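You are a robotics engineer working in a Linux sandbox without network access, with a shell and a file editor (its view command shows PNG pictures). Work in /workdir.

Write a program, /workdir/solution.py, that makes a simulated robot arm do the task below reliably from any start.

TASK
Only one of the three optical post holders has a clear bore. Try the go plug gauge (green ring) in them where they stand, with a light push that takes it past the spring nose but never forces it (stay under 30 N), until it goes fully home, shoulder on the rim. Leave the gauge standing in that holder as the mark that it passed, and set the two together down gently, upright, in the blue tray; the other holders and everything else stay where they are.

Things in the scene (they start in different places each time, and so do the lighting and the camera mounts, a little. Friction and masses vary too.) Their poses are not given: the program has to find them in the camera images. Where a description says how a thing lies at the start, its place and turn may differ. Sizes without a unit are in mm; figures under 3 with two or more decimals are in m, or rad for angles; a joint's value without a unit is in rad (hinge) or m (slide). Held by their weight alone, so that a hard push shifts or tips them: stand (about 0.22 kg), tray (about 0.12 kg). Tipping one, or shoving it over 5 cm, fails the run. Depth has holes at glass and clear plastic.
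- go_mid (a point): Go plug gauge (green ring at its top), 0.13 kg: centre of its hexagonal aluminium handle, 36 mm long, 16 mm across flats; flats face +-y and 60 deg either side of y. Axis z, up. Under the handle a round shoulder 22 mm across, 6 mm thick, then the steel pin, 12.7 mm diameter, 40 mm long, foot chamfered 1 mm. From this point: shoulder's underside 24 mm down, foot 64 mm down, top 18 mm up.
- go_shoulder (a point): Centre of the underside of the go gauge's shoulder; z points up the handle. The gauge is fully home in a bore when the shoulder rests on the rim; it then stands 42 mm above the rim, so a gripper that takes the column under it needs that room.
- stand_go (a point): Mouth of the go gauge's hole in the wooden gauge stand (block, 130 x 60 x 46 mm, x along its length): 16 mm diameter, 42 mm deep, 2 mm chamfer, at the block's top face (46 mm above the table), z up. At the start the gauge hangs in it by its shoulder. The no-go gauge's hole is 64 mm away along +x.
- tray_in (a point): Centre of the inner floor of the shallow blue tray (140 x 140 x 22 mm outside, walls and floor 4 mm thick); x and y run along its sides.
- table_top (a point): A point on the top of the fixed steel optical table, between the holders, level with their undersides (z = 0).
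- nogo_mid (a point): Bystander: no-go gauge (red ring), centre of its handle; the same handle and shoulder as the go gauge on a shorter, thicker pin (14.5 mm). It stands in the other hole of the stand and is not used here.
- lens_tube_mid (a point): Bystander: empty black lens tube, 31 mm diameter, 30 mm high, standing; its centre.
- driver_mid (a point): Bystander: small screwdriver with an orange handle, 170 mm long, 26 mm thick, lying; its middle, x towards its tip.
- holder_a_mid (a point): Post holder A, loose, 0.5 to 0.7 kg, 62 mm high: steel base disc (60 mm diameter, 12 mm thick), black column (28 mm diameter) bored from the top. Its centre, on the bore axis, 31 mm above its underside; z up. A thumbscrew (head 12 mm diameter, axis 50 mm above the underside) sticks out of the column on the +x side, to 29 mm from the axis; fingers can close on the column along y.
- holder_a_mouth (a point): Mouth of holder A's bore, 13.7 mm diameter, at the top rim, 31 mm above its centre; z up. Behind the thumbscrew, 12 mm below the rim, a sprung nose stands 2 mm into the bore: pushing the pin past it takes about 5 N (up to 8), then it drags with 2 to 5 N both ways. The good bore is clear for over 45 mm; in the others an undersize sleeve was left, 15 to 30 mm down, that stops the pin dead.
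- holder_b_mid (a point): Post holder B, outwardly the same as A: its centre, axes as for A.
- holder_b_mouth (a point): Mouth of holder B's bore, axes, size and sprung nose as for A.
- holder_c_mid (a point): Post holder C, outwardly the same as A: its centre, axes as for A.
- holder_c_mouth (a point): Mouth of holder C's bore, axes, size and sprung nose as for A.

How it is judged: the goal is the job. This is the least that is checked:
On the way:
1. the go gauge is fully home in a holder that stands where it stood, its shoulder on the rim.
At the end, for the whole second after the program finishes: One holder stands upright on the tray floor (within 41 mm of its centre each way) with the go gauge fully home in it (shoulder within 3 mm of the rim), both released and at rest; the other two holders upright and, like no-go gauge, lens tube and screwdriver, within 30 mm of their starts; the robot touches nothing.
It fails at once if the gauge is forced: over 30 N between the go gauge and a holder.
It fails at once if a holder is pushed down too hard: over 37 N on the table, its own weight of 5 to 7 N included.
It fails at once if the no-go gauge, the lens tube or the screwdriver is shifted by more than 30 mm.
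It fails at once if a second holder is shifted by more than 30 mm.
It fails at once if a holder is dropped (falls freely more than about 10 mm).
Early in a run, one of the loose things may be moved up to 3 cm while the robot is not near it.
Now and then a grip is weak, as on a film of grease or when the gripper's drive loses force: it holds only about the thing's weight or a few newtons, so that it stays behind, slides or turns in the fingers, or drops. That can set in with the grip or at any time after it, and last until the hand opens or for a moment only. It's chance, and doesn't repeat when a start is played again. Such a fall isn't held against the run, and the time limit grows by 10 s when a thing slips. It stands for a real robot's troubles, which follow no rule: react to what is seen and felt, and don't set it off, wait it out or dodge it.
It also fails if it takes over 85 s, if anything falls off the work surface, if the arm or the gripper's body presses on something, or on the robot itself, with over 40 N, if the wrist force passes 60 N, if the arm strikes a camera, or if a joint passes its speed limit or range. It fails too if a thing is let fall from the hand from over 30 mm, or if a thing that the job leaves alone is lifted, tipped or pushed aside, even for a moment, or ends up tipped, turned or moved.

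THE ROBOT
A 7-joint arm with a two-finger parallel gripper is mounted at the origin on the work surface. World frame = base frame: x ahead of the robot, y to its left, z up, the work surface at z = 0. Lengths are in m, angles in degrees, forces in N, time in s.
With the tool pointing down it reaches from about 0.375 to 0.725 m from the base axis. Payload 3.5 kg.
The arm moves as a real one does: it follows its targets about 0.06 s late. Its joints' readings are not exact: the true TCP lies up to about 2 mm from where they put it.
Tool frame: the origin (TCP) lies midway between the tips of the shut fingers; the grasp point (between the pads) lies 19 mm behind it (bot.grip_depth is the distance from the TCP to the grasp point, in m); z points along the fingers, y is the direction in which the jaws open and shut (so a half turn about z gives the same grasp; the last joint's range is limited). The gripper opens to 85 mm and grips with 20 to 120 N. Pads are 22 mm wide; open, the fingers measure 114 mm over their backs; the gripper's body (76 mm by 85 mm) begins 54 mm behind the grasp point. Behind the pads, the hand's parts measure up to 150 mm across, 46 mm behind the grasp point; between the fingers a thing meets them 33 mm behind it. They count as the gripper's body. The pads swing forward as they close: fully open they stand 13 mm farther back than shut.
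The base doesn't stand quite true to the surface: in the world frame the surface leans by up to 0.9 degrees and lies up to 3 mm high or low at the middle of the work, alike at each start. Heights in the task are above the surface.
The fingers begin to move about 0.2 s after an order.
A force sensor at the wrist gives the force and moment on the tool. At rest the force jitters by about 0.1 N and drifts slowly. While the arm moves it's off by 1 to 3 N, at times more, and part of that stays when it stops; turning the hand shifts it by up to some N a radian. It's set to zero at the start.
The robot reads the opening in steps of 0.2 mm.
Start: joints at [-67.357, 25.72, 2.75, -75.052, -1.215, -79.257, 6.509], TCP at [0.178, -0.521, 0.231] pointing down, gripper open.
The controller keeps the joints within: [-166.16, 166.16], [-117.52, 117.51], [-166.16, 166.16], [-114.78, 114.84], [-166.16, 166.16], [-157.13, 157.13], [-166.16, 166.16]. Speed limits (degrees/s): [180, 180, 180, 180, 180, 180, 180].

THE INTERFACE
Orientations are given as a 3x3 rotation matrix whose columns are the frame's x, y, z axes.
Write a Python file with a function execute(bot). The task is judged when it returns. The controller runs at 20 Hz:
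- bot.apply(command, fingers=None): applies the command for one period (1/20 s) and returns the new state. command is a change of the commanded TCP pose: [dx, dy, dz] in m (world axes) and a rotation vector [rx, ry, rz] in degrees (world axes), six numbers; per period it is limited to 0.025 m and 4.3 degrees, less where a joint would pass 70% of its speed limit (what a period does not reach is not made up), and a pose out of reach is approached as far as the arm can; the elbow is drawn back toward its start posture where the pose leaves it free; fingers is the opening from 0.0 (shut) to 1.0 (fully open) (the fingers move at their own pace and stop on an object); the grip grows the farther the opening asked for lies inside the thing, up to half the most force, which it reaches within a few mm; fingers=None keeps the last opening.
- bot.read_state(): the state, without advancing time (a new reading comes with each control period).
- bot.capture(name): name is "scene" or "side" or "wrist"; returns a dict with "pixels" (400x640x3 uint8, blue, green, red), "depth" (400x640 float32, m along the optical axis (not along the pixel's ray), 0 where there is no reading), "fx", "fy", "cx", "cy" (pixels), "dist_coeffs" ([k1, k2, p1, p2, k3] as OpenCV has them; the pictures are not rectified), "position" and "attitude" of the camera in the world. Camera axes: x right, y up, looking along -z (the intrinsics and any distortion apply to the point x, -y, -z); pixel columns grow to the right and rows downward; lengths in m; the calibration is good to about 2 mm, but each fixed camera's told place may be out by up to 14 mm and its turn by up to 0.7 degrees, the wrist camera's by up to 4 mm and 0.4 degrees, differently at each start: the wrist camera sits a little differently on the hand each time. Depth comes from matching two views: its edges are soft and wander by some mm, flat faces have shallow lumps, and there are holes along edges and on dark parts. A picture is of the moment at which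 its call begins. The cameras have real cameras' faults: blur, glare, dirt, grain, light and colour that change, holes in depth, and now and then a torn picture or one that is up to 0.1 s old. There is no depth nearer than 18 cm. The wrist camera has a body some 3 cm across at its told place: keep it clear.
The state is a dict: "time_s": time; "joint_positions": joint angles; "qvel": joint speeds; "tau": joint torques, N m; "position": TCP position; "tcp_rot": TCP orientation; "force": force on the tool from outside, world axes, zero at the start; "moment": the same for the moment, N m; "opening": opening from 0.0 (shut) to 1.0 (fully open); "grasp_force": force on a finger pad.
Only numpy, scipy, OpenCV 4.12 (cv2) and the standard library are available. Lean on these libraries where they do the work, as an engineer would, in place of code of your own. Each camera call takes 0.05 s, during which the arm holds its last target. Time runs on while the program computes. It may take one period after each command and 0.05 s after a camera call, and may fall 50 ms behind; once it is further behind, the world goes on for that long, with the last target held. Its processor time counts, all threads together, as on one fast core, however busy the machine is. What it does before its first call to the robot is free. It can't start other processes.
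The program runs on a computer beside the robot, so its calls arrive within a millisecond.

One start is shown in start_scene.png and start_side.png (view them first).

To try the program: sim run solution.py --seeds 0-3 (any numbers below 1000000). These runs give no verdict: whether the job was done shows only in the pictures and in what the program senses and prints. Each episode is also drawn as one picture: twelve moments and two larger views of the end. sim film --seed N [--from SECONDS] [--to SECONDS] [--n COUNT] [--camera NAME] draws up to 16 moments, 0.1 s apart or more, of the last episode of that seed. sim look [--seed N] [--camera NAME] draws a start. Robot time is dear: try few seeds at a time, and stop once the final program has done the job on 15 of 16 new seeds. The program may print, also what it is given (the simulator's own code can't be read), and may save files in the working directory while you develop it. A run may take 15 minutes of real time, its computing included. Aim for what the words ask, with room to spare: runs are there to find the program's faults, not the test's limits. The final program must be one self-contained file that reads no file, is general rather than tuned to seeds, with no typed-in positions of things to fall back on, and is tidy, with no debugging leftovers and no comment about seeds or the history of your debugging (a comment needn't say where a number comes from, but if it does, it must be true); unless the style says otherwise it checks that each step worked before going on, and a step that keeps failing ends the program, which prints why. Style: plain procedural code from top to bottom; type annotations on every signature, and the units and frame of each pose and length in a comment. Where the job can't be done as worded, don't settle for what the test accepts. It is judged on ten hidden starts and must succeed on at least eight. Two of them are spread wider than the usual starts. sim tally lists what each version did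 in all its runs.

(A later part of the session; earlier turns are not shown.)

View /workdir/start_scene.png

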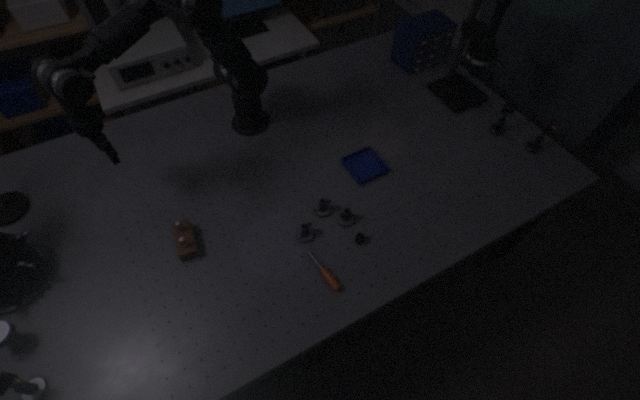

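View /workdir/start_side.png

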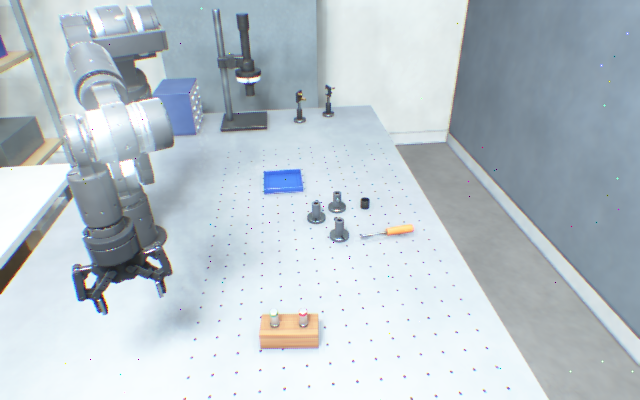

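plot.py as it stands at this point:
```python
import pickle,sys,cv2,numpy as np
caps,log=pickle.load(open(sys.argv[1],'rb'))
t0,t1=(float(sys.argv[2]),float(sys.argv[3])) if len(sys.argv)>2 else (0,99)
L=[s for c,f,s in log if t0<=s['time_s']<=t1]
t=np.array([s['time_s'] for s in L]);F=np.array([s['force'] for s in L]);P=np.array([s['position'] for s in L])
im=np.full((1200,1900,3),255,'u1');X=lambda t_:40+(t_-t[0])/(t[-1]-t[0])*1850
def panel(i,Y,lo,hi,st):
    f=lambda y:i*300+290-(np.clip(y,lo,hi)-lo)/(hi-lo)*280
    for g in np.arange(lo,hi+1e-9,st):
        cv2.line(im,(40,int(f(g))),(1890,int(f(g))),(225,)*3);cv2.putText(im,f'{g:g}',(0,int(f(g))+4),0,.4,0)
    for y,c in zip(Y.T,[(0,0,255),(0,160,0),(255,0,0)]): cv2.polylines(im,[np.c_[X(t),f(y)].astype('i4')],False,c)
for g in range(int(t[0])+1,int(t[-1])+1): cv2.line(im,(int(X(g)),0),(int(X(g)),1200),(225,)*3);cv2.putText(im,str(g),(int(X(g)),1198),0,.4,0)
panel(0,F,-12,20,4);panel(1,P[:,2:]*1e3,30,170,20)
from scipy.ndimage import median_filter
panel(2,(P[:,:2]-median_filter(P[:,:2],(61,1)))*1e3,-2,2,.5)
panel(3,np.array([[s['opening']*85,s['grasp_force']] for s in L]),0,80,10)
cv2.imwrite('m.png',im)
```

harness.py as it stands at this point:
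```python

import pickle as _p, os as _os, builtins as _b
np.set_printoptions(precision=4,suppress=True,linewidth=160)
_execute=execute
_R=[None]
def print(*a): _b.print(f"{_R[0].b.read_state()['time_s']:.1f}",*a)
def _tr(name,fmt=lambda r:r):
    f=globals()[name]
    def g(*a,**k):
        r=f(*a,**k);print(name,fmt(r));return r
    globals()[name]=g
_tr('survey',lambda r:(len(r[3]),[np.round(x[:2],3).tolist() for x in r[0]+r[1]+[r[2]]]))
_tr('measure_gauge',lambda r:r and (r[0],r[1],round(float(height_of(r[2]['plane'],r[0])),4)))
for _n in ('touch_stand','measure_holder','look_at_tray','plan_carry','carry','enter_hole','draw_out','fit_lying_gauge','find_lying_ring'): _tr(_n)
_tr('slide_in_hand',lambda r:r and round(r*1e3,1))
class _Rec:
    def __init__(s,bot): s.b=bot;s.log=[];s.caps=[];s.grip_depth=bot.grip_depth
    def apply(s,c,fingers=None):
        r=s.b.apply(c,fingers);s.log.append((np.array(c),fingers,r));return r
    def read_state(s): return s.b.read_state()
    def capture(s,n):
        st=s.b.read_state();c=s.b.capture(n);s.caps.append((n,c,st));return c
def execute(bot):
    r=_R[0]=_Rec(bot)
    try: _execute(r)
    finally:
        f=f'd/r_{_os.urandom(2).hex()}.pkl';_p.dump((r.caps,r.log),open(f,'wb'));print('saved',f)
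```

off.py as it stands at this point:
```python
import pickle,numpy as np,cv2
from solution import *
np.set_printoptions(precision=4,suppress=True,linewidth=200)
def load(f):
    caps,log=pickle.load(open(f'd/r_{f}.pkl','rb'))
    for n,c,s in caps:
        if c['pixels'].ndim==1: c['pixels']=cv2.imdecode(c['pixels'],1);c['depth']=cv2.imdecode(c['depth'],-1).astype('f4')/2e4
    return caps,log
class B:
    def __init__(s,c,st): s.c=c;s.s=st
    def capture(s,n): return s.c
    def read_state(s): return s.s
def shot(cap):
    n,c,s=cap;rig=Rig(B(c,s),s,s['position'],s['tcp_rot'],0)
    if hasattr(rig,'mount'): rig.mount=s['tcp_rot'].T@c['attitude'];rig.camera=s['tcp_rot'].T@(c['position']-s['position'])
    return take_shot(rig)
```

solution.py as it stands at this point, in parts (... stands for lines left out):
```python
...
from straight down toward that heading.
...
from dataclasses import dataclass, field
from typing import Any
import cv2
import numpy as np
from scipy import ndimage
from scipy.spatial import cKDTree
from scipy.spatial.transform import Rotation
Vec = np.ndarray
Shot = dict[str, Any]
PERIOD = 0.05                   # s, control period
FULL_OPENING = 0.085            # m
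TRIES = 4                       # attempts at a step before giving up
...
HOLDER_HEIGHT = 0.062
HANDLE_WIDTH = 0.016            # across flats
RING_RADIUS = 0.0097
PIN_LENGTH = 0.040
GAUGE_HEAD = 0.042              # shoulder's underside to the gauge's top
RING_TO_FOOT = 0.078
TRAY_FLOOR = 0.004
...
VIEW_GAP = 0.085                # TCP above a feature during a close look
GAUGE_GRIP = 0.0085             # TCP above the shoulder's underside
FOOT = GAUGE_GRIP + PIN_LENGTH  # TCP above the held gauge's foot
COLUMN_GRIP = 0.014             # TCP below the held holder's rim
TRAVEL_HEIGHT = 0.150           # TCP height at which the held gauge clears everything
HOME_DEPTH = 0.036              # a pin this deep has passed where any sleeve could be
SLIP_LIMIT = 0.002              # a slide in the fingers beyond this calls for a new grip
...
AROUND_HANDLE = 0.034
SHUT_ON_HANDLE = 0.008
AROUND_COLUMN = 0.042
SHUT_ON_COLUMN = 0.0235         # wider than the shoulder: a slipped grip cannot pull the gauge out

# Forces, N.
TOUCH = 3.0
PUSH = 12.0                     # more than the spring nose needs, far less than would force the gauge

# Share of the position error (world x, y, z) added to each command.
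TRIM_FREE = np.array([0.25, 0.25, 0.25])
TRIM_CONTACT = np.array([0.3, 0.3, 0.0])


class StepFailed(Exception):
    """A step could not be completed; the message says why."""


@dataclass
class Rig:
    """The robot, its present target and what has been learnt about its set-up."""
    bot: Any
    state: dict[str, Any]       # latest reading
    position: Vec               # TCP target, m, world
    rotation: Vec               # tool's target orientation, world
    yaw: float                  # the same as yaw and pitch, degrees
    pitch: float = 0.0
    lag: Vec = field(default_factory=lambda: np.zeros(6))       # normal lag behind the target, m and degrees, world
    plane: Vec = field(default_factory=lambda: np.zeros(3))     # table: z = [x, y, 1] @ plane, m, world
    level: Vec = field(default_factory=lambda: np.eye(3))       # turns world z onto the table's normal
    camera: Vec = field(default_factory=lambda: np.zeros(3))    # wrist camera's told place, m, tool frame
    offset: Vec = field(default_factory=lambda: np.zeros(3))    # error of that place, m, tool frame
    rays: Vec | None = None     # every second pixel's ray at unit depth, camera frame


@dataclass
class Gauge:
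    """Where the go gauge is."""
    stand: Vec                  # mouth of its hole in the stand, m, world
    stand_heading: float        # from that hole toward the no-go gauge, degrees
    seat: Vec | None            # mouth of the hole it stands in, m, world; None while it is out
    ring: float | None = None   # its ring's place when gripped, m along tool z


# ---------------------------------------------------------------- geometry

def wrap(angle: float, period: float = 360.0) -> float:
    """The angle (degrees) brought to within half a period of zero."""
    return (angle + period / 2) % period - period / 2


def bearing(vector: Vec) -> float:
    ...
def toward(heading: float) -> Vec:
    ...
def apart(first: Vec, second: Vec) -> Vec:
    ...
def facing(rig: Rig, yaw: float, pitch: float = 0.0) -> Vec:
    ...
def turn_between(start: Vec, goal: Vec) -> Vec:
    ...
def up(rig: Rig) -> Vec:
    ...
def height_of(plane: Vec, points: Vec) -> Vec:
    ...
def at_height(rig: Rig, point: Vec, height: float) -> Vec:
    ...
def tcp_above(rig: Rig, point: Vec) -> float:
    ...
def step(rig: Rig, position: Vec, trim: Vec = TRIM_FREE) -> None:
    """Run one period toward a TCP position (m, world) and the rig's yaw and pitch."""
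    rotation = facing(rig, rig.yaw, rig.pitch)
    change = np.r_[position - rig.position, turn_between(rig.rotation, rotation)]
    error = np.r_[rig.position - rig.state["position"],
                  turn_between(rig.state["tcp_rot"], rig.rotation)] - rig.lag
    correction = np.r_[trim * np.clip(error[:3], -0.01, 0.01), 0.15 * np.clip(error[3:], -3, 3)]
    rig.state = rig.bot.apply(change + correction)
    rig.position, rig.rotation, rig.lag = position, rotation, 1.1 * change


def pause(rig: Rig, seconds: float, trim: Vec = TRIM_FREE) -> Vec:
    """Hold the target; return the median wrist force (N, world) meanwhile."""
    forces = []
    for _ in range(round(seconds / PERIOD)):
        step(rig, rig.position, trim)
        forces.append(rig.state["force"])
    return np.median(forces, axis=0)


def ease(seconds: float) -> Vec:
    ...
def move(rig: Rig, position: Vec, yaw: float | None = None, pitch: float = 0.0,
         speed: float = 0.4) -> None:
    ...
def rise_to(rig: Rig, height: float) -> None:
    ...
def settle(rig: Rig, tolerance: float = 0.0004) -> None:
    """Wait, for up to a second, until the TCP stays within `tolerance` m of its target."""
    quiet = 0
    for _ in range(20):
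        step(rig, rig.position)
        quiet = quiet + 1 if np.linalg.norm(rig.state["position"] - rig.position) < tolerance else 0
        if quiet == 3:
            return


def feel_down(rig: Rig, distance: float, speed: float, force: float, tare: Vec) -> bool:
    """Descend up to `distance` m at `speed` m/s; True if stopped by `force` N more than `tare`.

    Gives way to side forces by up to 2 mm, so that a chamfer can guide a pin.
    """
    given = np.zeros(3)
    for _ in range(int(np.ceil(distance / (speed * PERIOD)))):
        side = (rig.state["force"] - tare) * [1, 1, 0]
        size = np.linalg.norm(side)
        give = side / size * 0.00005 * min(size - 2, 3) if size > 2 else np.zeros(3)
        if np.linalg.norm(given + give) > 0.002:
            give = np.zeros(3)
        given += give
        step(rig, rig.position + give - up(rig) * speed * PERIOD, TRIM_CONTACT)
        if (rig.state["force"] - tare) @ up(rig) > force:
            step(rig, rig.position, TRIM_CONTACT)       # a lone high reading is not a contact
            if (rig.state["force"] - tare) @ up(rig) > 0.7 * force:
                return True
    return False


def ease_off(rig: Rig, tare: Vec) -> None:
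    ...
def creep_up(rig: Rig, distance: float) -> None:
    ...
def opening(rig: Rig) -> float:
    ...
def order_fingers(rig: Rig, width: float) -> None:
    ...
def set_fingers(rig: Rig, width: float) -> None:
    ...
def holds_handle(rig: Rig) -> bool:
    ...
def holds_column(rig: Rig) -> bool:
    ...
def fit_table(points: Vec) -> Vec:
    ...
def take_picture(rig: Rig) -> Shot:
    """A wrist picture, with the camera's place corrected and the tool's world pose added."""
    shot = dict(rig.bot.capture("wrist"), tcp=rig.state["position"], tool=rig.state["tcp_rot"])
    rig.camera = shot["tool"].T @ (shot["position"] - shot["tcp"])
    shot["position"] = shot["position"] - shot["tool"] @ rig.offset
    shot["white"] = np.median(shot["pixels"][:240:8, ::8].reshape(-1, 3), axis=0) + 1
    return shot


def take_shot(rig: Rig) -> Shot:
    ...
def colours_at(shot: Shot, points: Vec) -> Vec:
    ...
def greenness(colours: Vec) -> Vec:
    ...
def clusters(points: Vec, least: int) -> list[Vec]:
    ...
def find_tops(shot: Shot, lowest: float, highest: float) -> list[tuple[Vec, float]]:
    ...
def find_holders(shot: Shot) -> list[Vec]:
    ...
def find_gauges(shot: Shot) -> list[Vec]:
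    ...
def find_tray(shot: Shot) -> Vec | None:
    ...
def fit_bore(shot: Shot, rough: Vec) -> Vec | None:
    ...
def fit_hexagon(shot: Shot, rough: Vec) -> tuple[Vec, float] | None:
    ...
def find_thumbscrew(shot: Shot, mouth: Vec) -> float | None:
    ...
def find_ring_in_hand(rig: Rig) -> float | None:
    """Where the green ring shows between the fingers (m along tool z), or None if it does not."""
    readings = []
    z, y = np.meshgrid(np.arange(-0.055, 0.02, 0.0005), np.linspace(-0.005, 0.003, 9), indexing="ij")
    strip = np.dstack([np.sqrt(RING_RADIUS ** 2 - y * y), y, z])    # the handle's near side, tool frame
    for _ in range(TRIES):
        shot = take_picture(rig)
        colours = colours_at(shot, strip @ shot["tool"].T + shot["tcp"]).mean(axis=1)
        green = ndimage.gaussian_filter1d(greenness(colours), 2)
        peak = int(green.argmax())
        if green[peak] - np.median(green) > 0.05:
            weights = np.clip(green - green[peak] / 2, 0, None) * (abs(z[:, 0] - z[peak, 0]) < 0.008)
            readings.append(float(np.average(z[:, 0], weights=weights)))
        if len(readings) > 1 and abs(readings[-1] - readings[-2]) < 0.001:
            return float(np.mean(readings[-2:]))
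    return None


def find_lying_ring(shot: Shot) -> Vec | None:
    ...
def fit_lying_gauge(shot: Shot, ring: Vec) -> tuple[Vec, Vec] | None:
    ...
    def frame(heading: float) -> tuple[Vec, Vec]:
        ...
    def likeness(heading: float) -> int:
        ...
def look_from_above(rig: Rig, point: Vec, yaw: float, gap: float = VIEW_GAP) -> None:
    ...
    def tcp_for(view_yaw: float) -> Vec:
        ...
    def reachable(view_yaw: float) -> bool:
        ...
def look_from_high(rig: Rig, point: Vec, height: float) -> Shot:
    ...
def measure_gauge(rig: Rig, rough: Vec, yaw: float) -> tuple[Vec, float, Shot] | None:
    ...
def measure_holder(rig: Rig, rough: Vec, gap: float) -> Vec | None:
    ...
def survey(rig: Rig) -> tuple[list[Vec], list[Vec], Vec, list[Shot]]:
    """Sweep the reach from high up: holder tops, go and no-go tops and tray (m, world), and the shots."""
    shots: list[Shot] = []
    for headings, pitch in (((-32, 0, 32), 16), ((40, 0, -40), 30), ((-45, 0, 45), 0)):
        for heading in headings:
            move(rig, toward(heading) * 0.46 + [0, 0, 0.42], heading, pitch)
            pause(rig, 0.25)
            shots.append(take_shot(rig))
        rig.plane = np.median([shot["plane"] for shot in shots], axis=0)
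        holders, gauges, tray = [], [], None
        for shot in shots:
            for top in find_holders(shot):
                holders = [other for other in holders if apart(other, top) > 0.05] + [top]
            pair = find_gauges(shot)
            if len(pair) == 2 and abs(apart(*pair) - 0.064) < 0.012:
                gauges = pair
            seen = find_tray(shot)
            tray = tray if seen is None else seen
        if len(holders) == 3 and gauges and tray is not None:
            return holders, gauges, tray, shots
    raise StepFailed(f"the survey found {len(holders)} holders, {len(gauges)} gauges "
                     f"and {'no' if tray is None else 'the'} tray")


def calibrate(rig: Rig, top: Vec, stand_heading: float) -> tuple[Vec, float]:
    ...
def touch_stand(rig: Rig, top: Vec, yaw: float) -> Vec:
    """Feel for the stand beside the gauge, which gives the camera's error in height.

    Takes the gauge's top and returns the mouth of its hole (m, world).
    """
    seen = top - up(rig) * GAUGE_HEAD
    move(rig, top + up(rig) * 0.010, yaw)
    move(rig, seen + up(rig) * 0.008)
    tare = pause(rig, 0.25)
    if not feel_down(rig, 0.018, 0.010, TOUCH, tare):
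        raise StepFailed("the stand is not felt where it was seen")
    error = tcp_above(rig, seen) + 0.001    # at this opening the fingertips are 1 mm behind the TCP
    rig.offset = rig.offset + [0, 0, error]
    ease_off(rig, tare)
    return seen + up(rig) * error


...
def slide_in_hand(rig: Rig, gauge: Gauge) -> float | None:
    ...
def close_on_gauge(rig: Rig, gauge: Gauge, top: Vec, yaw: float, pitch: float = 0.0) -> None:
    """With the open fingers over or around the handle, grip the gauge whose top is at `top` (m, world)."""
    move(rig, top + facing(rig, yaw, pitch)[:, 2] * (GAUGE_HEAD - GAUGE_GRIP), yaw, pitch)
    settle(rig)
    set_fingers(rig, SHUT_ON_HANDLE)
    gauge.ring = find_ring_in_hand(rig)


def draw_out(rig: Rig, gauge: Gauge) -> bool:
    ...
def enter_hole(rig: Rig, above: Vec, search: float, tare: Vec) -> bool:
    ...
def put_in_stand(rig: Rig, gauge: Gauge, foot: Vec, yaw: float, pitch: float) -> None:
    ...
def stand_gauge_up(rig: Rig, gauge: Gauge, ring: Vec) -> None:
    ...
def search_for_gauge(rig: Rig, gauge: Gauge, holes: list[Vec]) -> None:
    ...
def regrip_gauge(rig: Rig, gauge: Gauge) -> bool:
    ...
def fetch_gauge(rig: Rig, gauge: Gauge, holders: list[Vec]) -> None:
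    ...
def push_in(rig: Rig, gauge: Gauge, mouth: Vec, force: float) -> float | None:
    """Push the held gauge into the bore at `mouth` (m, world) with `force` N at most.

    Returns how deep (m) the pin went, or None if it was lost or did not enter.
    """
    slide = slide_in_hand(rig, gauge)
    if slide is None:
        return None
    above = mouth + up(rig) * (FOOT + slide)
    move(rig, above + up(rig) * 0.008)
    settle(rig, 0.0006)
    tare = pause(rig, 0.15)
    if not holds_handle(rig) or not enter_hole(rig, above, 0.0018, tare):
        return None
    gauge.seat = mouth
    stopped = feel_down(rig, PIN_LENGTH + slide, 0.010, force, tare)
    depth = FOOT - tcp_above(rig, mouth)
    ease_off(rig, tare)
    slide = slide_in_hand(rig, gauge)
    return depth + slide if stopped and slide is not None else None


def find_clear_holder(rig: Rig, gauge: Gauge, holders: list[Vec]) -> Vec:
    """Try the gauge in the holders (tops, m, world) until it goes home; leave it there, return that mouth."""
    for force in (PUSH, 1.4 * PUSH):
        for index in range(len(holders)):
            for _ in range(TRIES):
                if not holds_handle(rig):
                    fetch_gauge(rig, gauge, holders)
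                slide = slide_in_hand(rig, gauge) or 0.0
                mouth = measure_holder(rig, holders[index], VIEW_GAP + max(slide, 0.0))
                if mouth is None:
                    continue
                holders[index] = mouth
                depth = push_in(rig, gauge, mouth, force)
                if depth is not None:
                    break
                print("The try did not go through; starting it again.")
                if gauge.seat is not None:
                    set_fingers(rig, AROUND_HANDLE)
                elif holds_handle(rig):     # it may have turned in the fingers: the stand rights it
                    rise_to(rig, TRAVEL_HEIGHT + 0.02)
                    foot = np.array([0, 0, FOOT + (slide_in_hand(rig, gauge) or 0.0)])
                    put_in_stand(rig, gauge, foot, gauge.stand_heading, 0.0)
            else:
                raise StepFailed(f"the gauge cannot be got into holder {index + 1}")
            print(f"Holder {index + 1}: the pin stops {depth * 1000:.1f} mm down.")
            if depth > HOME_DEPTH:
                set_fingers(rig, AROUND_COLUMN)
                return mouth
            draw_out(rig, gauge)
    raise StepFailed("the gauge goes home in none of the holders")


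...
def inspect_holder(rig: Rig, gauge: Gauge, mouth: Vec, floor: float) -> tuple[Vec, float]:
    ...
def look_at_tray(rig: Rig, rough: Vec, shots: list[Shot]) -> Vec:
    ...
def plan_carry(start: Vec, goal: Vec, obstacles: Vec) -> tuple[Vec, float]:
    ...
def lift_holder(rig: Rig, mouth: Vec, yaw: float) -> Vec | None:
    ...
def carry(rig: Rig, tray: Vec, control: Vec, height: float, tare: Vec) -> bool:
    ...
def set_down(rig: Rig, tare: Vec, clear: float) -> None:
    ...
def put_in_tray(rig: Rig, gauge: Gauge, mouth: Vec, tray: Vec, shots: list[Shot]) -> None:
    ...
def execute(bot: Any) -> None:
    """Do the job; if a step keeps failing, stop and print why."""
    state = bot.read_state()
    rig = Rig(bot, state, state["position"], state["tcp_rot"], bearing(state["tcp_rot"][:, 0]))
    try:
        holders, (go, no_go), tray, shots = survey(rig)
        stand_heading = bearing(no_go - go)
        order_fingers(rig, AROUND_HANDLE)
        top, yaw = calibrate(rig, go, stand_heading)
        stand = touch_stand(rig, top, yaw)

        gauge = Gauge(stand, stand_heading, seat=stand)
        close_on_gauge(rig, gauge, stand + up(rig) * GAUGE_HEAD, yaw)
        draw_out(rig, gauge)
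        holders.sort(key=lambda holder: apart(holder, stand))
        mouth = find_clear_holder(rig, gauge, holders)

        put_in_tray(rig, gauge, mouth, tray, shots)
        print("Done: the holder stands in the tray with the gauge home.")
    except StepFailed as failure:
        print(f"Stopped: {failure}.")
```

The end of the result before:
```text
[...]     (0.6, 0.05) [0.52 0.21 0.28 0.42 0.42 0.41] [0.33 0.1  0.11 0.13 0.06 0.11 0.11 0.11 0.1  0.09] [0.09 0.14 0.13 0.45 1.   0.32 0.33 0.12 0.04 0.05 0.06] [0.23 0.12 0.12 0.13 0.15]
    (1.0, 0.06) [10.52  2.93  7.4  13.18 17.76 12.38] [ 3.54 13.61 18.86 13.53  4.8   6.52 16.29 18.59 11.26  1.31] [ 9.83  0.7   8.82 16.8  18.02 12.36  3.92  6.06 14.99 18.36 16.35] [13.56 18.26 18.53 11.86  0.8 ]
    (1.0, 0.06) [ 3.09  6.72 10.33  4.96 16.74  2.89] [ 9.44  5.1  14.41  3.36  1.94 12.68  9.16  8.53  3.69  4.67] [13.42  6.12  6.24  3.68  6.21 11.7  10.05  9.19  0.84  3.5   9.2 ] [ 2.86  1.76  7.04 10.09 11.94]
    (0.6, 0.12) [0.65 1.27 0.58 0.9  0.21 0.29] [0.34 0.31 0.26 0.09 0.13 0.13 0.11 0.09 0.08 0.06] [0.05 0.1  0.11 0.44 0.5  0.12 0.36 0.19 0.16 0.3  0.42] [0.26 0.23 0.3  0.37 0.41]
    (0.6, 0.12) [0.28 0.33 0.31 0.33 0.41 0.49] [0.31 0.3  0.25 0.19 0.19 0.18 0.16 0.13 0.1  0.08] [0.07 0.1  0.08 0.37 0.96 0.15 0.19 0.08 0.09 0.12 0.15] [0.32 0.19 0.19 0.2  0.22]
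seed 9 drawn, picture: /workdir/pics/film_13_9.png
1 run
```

```bash
cd /workdir; cat > ed.py <<'E'
s=open('solution.py').read()
def rep(a,b,n=1):
    global s
    assert s.count(a)>=1 and (n==0 or s.count(a)==n),(a,s.count(a))
    s=s.replace(a,b)
E
cat > ed1.py <<'E'
exec(open('ed.py').read())
rep('''# Share of the position error (world x, y, z) added to each command.
TRIM_FREE = np.array([0.25, 0.25, 0.25])
TRIM_CONTACT = np.array([0.3, 0.3, 0.0])
''','''# World axes on which position errors are corrected.
ALL_AXES = np.array([1.0, 1.0, 1.0])
SIDEWAYS = np.array([1.0, 1.0, 0.0])    # for contact, where a vertical correction would only add force
''')
rep('TRIM_FREE','ALL_AXES',0);rep('TRIM_CONTACT','SIDEWAYS',0)
rep('''def step(rig: Rig, position: Vec, trim: Vec = ALL_AXES) -> None:
    """Run one period toward a TCP position (m, world) and the rig's yaw and pitch."""
''','''def step(rig: Rig, position: Vec, axes: Vec = ALL_AXES, gain: float = 0.04) -> None:
    """Run one period toward a TCP position (m, world) and the rig's yaw and pitch.

    A mild PI loop (integral `gain` per period) corrects the error on `axes`; a stiffer one hunts
    against the joints' friction. Errors over 5 mm, from motion the controller dropped, go faster.
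    """
''')
rep('''    correction = np.r_[trim * np.clip(error[:3], -0.01, 0.01), 0.15 * np.clip(error[3:], -3, 3)]
    rig.state = rig.bot.apply(change + correction)
    rig.position, rig.rotation, rig.lag = position, rotation, 1.1 * change
''','''    miss = axes * np.clip(error[:3], -0.03, 0.03)
    small = np.clip(miss, -0.005, 0.005)
    nudge = 0.35 * small
    correction = np.r_[gain * small + 0.15 * (miss - small) + nudge - rig.nudge,
                       gain * np.clip(error[3:], -5, 5)]
    rig.state = rig.bot.apply(change + correction)
    rig.position, rig.rotation, rig.lag, rig.nudge = position, rotation, 1.1 * change, nudge
''')
rep('seconds: float, trim: Vec = ALL_AXES','seconds: float, axes: Vec = ALL_AXES');rep('step(rig, rig.position, trim)','step(rig, rig.position, axes)')
rep('''"""Wait, for up to a second, until''','''"""Wait, for up to 1.5 s, until''')
rep('''    for _ in range(20):
        step(rig, rig.position)
''','''    for _ in range(30):
        step(rig, rig.position, gain=0.09)
''')
rep('''    plane: Vec = field(''','''    nudge: Vec = field(default_factory=lambda: np.zeros(3))     # proportional part of the command, m, world
    plane: Vec = field(''')
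rep('''    camera: Vec = field(default_factory=lambda: np.zeros(3))    # wrist camera's told place, m, tool frame
    offset: Vec = field(default_factory=lambda: np.zeros(3))    # error of that place, m, tool frame
''','''    offset: Vec = field(default_factory=lambda: np.zeros(3))    # error of `camera`, m, tool frame
''')
rep('''    position: Vec               # TCP target''','''    camera: Vec                 # wrist camera's told place, m, tool frame
    mount: Vec                  # its told orientation, tool frame
    position: Vec               # TCP target''')
rep('''    shot = dict(rig.bot.capture("wrist"), tcp=rig.state["position"], tool=rig.state["tcp_rot"])
    rig.camera = shot["tool"].T @ (shot["position"] - shot["tcp"])
''','''    shot = dict(rig.bot.capture("wrist"))
    shot["tool"] = shot["attitude"] @ rig.mount.T
    shot["tcp"] = shot["position"] - shot["tool"] @ rig.camera
''')
rep('''    rig = Rig(bot, state, state["position"], state["tcp_rot"], bearing(state["tcp_rot"][:, 0]))
''','''    tcp, tool, wrist = state["position"], state["tcp_rot"], bot.capture("wrist")
    rig = Rig(bot, state, camera=tool.T @ (wrist["position"] - tcp), mount=tool.T @ wrist["attitude"],
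              position=tcp, rotation=tool, yaw=bearing(tool[:, 0]))
''')
rep('''        if len(holders) == 3 and gauges''','''        # A gauge cut off by a picture's edge can pass for a holder.
        holders = [top for top in holders if all(apart(top, other) > 0.045 for other in gauges)]
        if len(holders) == 3 and gauges''')
rep('''m along tool z


# ---''','''m along tool z
    shift: float = 0.0          # its axis's place when gripped, m along tool x


# ---''')
rep('''    gauge.ring = find_ring_in_hand(rig)
''','''    gauge.shift = float((top - rig.state["position"]) @ rig.rotation[:, 0])
    gauge.ring = find_ring_in_hand(rig)
''')
rep('''    above = mouth + up(rig) * (FOOT + slide)
''','''    above = mouth - rig.rotation @ [gauge.shift, 0, FOOT + slide]
''')
rep("foot = np.array([0, 0, FOOT","foot = np.array([gauge.shift, 0, FOOT")
rep("feel_down(rig, 0.018, 0.010, TOUCH","feel_down(rig, 0.018, 0.008, TOUCH")
open('solution.py','w').write(s)
s=open('harness.py').read()
rep("_p.dump((r.caps,r.log)","_p.dump(([(n,dict(c,pixels=cv2.imencode('.jpg',c['pixels'],[1,97])[1].ravel(),depth=cv2.imencode('.png',(c['depth']*2e4).clip(0,65535).astype('u2'))[1]),s) for n,c,s in r.caps[:110]],r.log)")
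open('harness.py','w').write(s)
s=open('off.py').read()
rep("rig=Rig(B(c,s),s,s['position'],s['tcp_rot'],0)","rig=Rig(B(c,s),s,0,0,s['position'],s['tcp_rot'],0)")
open('off.py','w').write(s)
E
python3 ed1.py; python3 -c "
import pickle,numpy as np
for f in ('5b45','b099'):
  c,log=pickle.load(open(f'd/r_{f}.pkl','rb'))
  i=[i for i,l in enumerate(log) if l[1] and abs(l[1]*85-23.5)<.1][0]
  for c,f,s in log[i-3:i+16]: print(round(s['time_s'],2),np.round(s['position']*1e3,2),np.round(s['force'],1),round(s['opening']*85,1),round(s['grasp_force']))
"; cat solution.py harness.py > dev.py; sim run dev.py --seeds 8-9;sim run dev.py --seeds 11-12
```

```text
42.1 [680.12 -38.64  52.9 ] [ 0.  -0.7 -0.2] 42.0 0
42.15 [680.14 -38.64  52.44] [-0.  -0.7 -0. ] 42.0 0
42.2 [680.25 -38.65  52.23] [ 0.1 -0.9  0. ] 42.0 0
42.25 [680.27 -38.66  52.03] [-0.  -0.6 -0.1] 42.0 0
42.3 [680.25 -38.65  51.84] [-0.1 -0.9 -0.1] 42.0 0
42.35 [680.22 -38.65  51.65] [-0.1 -0.9 -0. ] 42.0 0
42.4 [680.19 -38.65  51.45] [-0.3 -0.8  0.1] 42.0 0
42.45 [680.17 -38.64  51.26] [-0.  -0.9 -0.1] 36.2 0
42.5 [680.25 -38.57  51.08] [-0.3  0.1  4.6] 28.8 3
42.55 [680.47 -38.46  51.4 ] [-0.6 -0.4 12.6] 26.0 62
42.6 [680.47 -38.45  51.41] [-0.7 -0.2  8.4] 26.0 61
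42.65 [680.47 -38.46  51.41] [-0.6  0.2  8.9] 26.0 61
42.7 [680.47 -38.46  51.42] [-0.5 -0.1  8. ] 26.0 61
42.75 [680.48 -38.46  51.44] [-0.6  0.   6.7] 26.0 61
42.8 [680.48 -38.45  51.45] [-0.4 -0.1  5.3] 26.0 61
42.85 [680.48 -38.46  51.46] [ 0.1 -0.3  3.3] 26.0 61
42.9 [680.41 -38.48  51.5 ] [ 1.4 -0.3 -0.3] 26.0 60
42.95 [680.24 -38.55  51.54] [ 0.5 -0.1 -3.7] 26.0 60
43.0 [679.65 -38.67  51.64] [ 0.1 -0.5 -7.1] 26.0 60
36.57 [638.2  -61.17  51.53] [-1.6  2.6 -0.4] 42.0 0
36.62 [638.2  -61.18  51.34] [-1.4  2.5 -0. ] 42.0 0
36.67 [638.24 -61.21  51.36] [-1.4  2.6 -0.1] 42.0 0
36.72 [638.24 -61.23  51.36] [-1.3  2.5  0. ] 42.0 0
36.77 [638.22 -61.21  51.36] [-1.3  2.5  0.1] 42.0 0
36.82 [638.22 -61.18  51.36] [-1.4  2.5  0. ] 42.0 0
36.87 [638.21 -61.17  51.36] [-1.3  2.5  0.1] 42.0 0
36.92 [638.2  -61.18  51.36] [-1.3  2.5 -0.1] 36.2 0
36.97 [638.2  -61.18  51.37] [-1.2  2.3  0.2] 28.8 1
37.02 [638.08 -60.93  51.61] [-1.3  2.4 14.4] 26.0 62
37.07 [638.08 -60.95  51.63] [-1.4  3.5  9. ] 26.0 61
37.12 [638.08 -60.95  51.62] [-1.4  3.5  9.9] 26.0 61
37.17 [638.08 -60.95  51.62] [-1.5  3.4  9.7] 26.0 61
37.22 [638.09 -60.95  51.64] [-1.5  3.3  8.8] 26.0 61
37.27 [638.09 -60.95  51.64] [-1.5  3.2  8. ] 26.0 61
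37.32 [638.09 -60.95  51.65] [-1.5  3.3  6.9] 26.0 61
37.37 [638.09 -60.95  51.66] [-1.4  3.2  5.8] 26.0 61
37.42 [638.09 -60.95  51.68] [-1.5  3.3  4.4] 26.0 61
37.47 [638.09 -60.95  51.7 ] [-1.1  3.1  2. ] 26.0 61
seed 8: ran (52.08 s, 0.57 s of it while the program computed)
  peaks (forces smoothed over 0.04 s; joint_speed as a share of its limit): {'wrist_N': 16.71, 'joint_speed': 0.45}
  printed:
    4.8 survey (3, [[0.42, -0.195], [0.449, -0.033], [0.48, 0.05], [0.472, -0.371], [0.527, -0.401], [0.491, 0.214]])
    8.2 measure_gauge (array([ 0.4762, -0.3729,  0.0921]), 21.0, 0.088)
    10.1 measure_gauge (array([ 0.4731, -0.3713,  0.0917]), 21.0, 0.0881)
    13.1 touch_stand [ 0.4742 -0.3746  0.0503]
    16.4 slide_in_hand 6.0
    17.8 The gauge slipped; gripping it again.
    18.3 draw_out False
    19.9 measure_gauge (array([ 0.4733, -0.3746,  0.0923]), 21.0, 0.0881)
    23.2 slide_in_hand 0.1
    23.9 draw_out True
    23.9 slide_in_hand -0.1
    25.3 measure_holder [ 0.4228 -0.2011  0.0636]
    25.4 slide_in_hand 0.0
    27.9 enter_hole True
    31.9 slide_in_hand 0.1
    31.9 Holder 1: the pin stops 40.3 mm down.
    35.0 look_at_tray [0.4901 0.2143 0.0023]
    37.1 measure_gauge (array([ 0.4206, -0.2007,  0.1055]), 36.0, 0.104)
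    37.1 plan_carry (array([0.6956, 0.0065, 0.0329]), 0.035)
    46.7 carry True
    50.6 measure_gauge (array([0.4892, 0.2155, 0.1066]), 36.0, 0.1082)
    50.6 Done: the holder stands in the tray with the gauge home.
    50.8 saved d/r_b077.pkl
seed 9: ran (44.66 s, 0.66 s of it while the program computed)
  peaks (forces smoothed over 0.04 s; joint_speed as a share of its limit): {'wrist_N': 14.0, 'joint_speed': 0.47}
  printed:
    4.8 survey (3, [[0.64, -0.059], [0.54, 0.051], [0.417, 0.115], [0.338, -0.372], [0.4, -0.366], [0.605, 0.278]])
    7.8 measure_gauge (array([ 0.3345, -0.3761,  0.0912]), 12.0, 0.0879)
    10.0 measure_gauge (array([ 0.3348, -0.3775,  0.0907]), 12.0, 0.0878)
    13.1 touch_stand [ 0.3358 -0.3774  0.0484]
    16.6 slide_in_hand 0.1
    17.2 draw_out True
    17.3 slide_in_hand -0.0
    19.0 measure_holder [ 0.6395 -0.0604  0.0655]
    19.1 slide_in_hand -0.3
    21.7 enter_hole True
    25.8 slide_in_hand -0.3
    25.8 Holder 1: the pin stops 39.9 mm down.
    28.7 look_at_tray [0.602  0.2783 0.0038]
    31.0 measure_gauge (array([ 0.6378, -0.0603,  0.1074]), 54.0, 0.1039)
    31.0 plan_carry (array([0.5901, 0.2287, 0.0346]), 0.035)
    39.1 carry True
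    43.2 measure_gauge (array([0.6016, 0.2786, 0.1076]), 54.0, 0.1077)
    43.2 Done: the holder stands in the tray with the gauge home.
    43.4 saved d/r_da50.pkl
seed 8 drawn, picture: /workdir/pics/film_15_8.png
seed 9 drawn, picture: /workdir/pics/film_15_9.png
2 run
seed 11: ran (43.31 s, 0.31 s of it while the program computed)
  peaks (forces smoothed over 0.04 s; joint_speed as a share of its limit): {'wrist_N': 21.52, 'joint_speed': 0.49}
  printed:
    4.8 survey (3, [[0.591, -0.024], [0.475, -0.11], [0.545, 0.089], [0.407, 0.198], [0.468, 0.18], [0.423, -0.317]])
    6.3 measure_gauge (array([0.4096, 0.1961, 0.0834]), 45.0, 0.0879)
    8.6 measure_gauge (array([0.4062, 0.202 , 0.0836]), 48.0, 0.0877)
    11.4 touch_stand [0.4108 0.1999 0.0434]
    14.6 slide_in_hand -0.1
    15.1 draw_out True
    15.2 slide_in_hand -0.3
    16.5 measure_holder [0.5498 0.092  0.0623]
    16.6 slide_in_hand 0.0
    19.0 enter_hole True
    23.0 slide_in_hand -0.0
    23.0 Holder 1: the pin stops 40.2 mm down.
    26.2 look_at_tray [ 0.4274 -0.3143  0.0075]
    28.1 measure_gauge (array([0.5482, 0.091 , 0.1044]), 9.0, 0.1037)
    28.1 plan_carry (array([ 0.2781, -0.0519,  0.0351]), 0.035)
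    37.6 carry True
    41.9 measure_gauge (array([ 0.4264, -0.3136,  0.1105]), 9.0, 0.1076)
    41.9 Done: the holder stands in the tray with the gauge home.
    42.0 saved d/r_648f.pkl
seed 12: ran (52.88 s, 0.42 s of it while the program computed)
  peaks (forces smoothed over 0.04 s; joint_speed as a share of its limit): {'wrist_N': 12.31, 'joint_speed': 0.44}
  printed:
    4.8 survey (3, [[0.546, 0.023], [0.58, 0.188], [0.649, -0.066], [0.605, -0.311], [0.668, -0.311], [0.42, 0.414]])
    7.6 measure_gauge (array([ 0.6073, -0.3155,  0.095 ]), 12.0, 0.0881)
    10.1 measure_gauge (array([ 0.6059, -0.3139,  0.0942]), 12.0, 0.088)
    13.1 touch_stand [ 0.6065 -0.316   0.0515]
    15.8 slide_in_hand -0.1
    16.4 draw_out True
    16.5 slide_in_hand -0.5
    19.3 measure_holder [ 0.6557 -0.0805  0.0661]
    19.4 slide_in_hand -0.6
    21.8 enter_hole True
    23.7 slide_in_hand -0.5
    23.7 Holder 1: the pin stops 17.7 mm down.
    24.7 slide_in_hand -0.5
    25.2 draw_out True
    25.3 slide_in_hand -0.7
    26.9 measure_holder [0.5498 0.0201 0.0636]
    27.0 slide_in_hand -0.4
    29.4 enter_hole True
    33.3 slide_in_hand -0.6
    33.3 Holder 2: the pin stops 39.5 mm down.
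    36.4 look_at_tray [0.4208 0.4098 0.0001]
    38.4 measure_gauge (array([0.5492, 0.0208, 0.1074]), 3.0, 0.106)
    38.4 plan_carry (array([0.4853, 0.185 , 0.0317]), 0.035)
    47.5 carry True
    51.4 measure_gauge (array([0.4197, 0.411 , 0.104 ]), 3.0, 0.108)
    51.4 Done: the holder stands in the tray with the gauge home.
    51.6 saved d/r_cc88.pkl
seed 11 drawn, picture: /workdir/pics/film_17_11.png
seed 12 drawn, picture: /workdir/pics/film_17_12.png
2 run
```

```bash
cd /workdir; cat > plot.py <<'E'
import pickle,sys,cv2,numpy as np
caps,log=pickle.load(open(f'd/r_{sys.argv[1]}.pkl','rb'))
t0,t1=(float(sys.argv[2]),float(sys.argv[3])) if len(sys.argv)>2 else (0,99)
L=[s for c,f,s in log if t0<=s['time_s']<=t1]
t=np.array([s['time_s'] for s in L]);F=np.array([s['force'] for s in L]);P=np.array([s['position'] for s in L])
im=np.full((800,1900,3),255,'u1');X=lambda t_:40+(t_-t[0])/(t[-1]-t[0])*1850
def panel(i,Y,lo,hi,st):
    f=lambda y:i*200+190-(np.clip(y,lo,hi)-lo)/(hi-lo)*180
    for g in np.arange(lo,hi+1e-9,st):
        cv2.line(im,(40,int(f(g))),(1890,int(f(g))),(225,)*3);cv2.putText(im,f'{g:g}',(0,int(f(g))+4),0,.4,0)
    for y,c in zip(Y.T,[(0,0,255),(0,160,0),(255,0,0)]): cv2.polylines(im,[np.c_[X(t),f(y)].astype('i4')],False,c)
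for g in range(int(t[0])+1,int(t[-1])+1): cv2.line(im,(int(X(g)),0),(int(X(g)),1200),(225,)*3);cv2.putText(im,str(g),(int(X(g)),798),0,.4,0)
panel(0,F,-12,24,4);panel(1,P[:,2:]*1e3,30,170,20)
from scipy.ndimage import median_filter
panel(2,(P[:,:2]-median_filter(P[:,:2],(61,1)))*1e3,-3,3,1)
panel(3,np.array([[s['opening']*85,s['grasp_force']] for s in L]),0,80,10)
cv2.imwrite(sys.argv[4] if len(sys.argv)>4 else 'm.png',im)
E
python3 plot.py cc88 19 36 a.png;python3 plot.py 648f 9 42 b.png; python3 -c "
import cv2,numpy as np;cv2.imwrite('m.png',np.vstack([cv2.imread('a.png'),cv2.imread('b.png')]))"
```

View /workdir/m.png

View /workdir/pics/film_17_11.png

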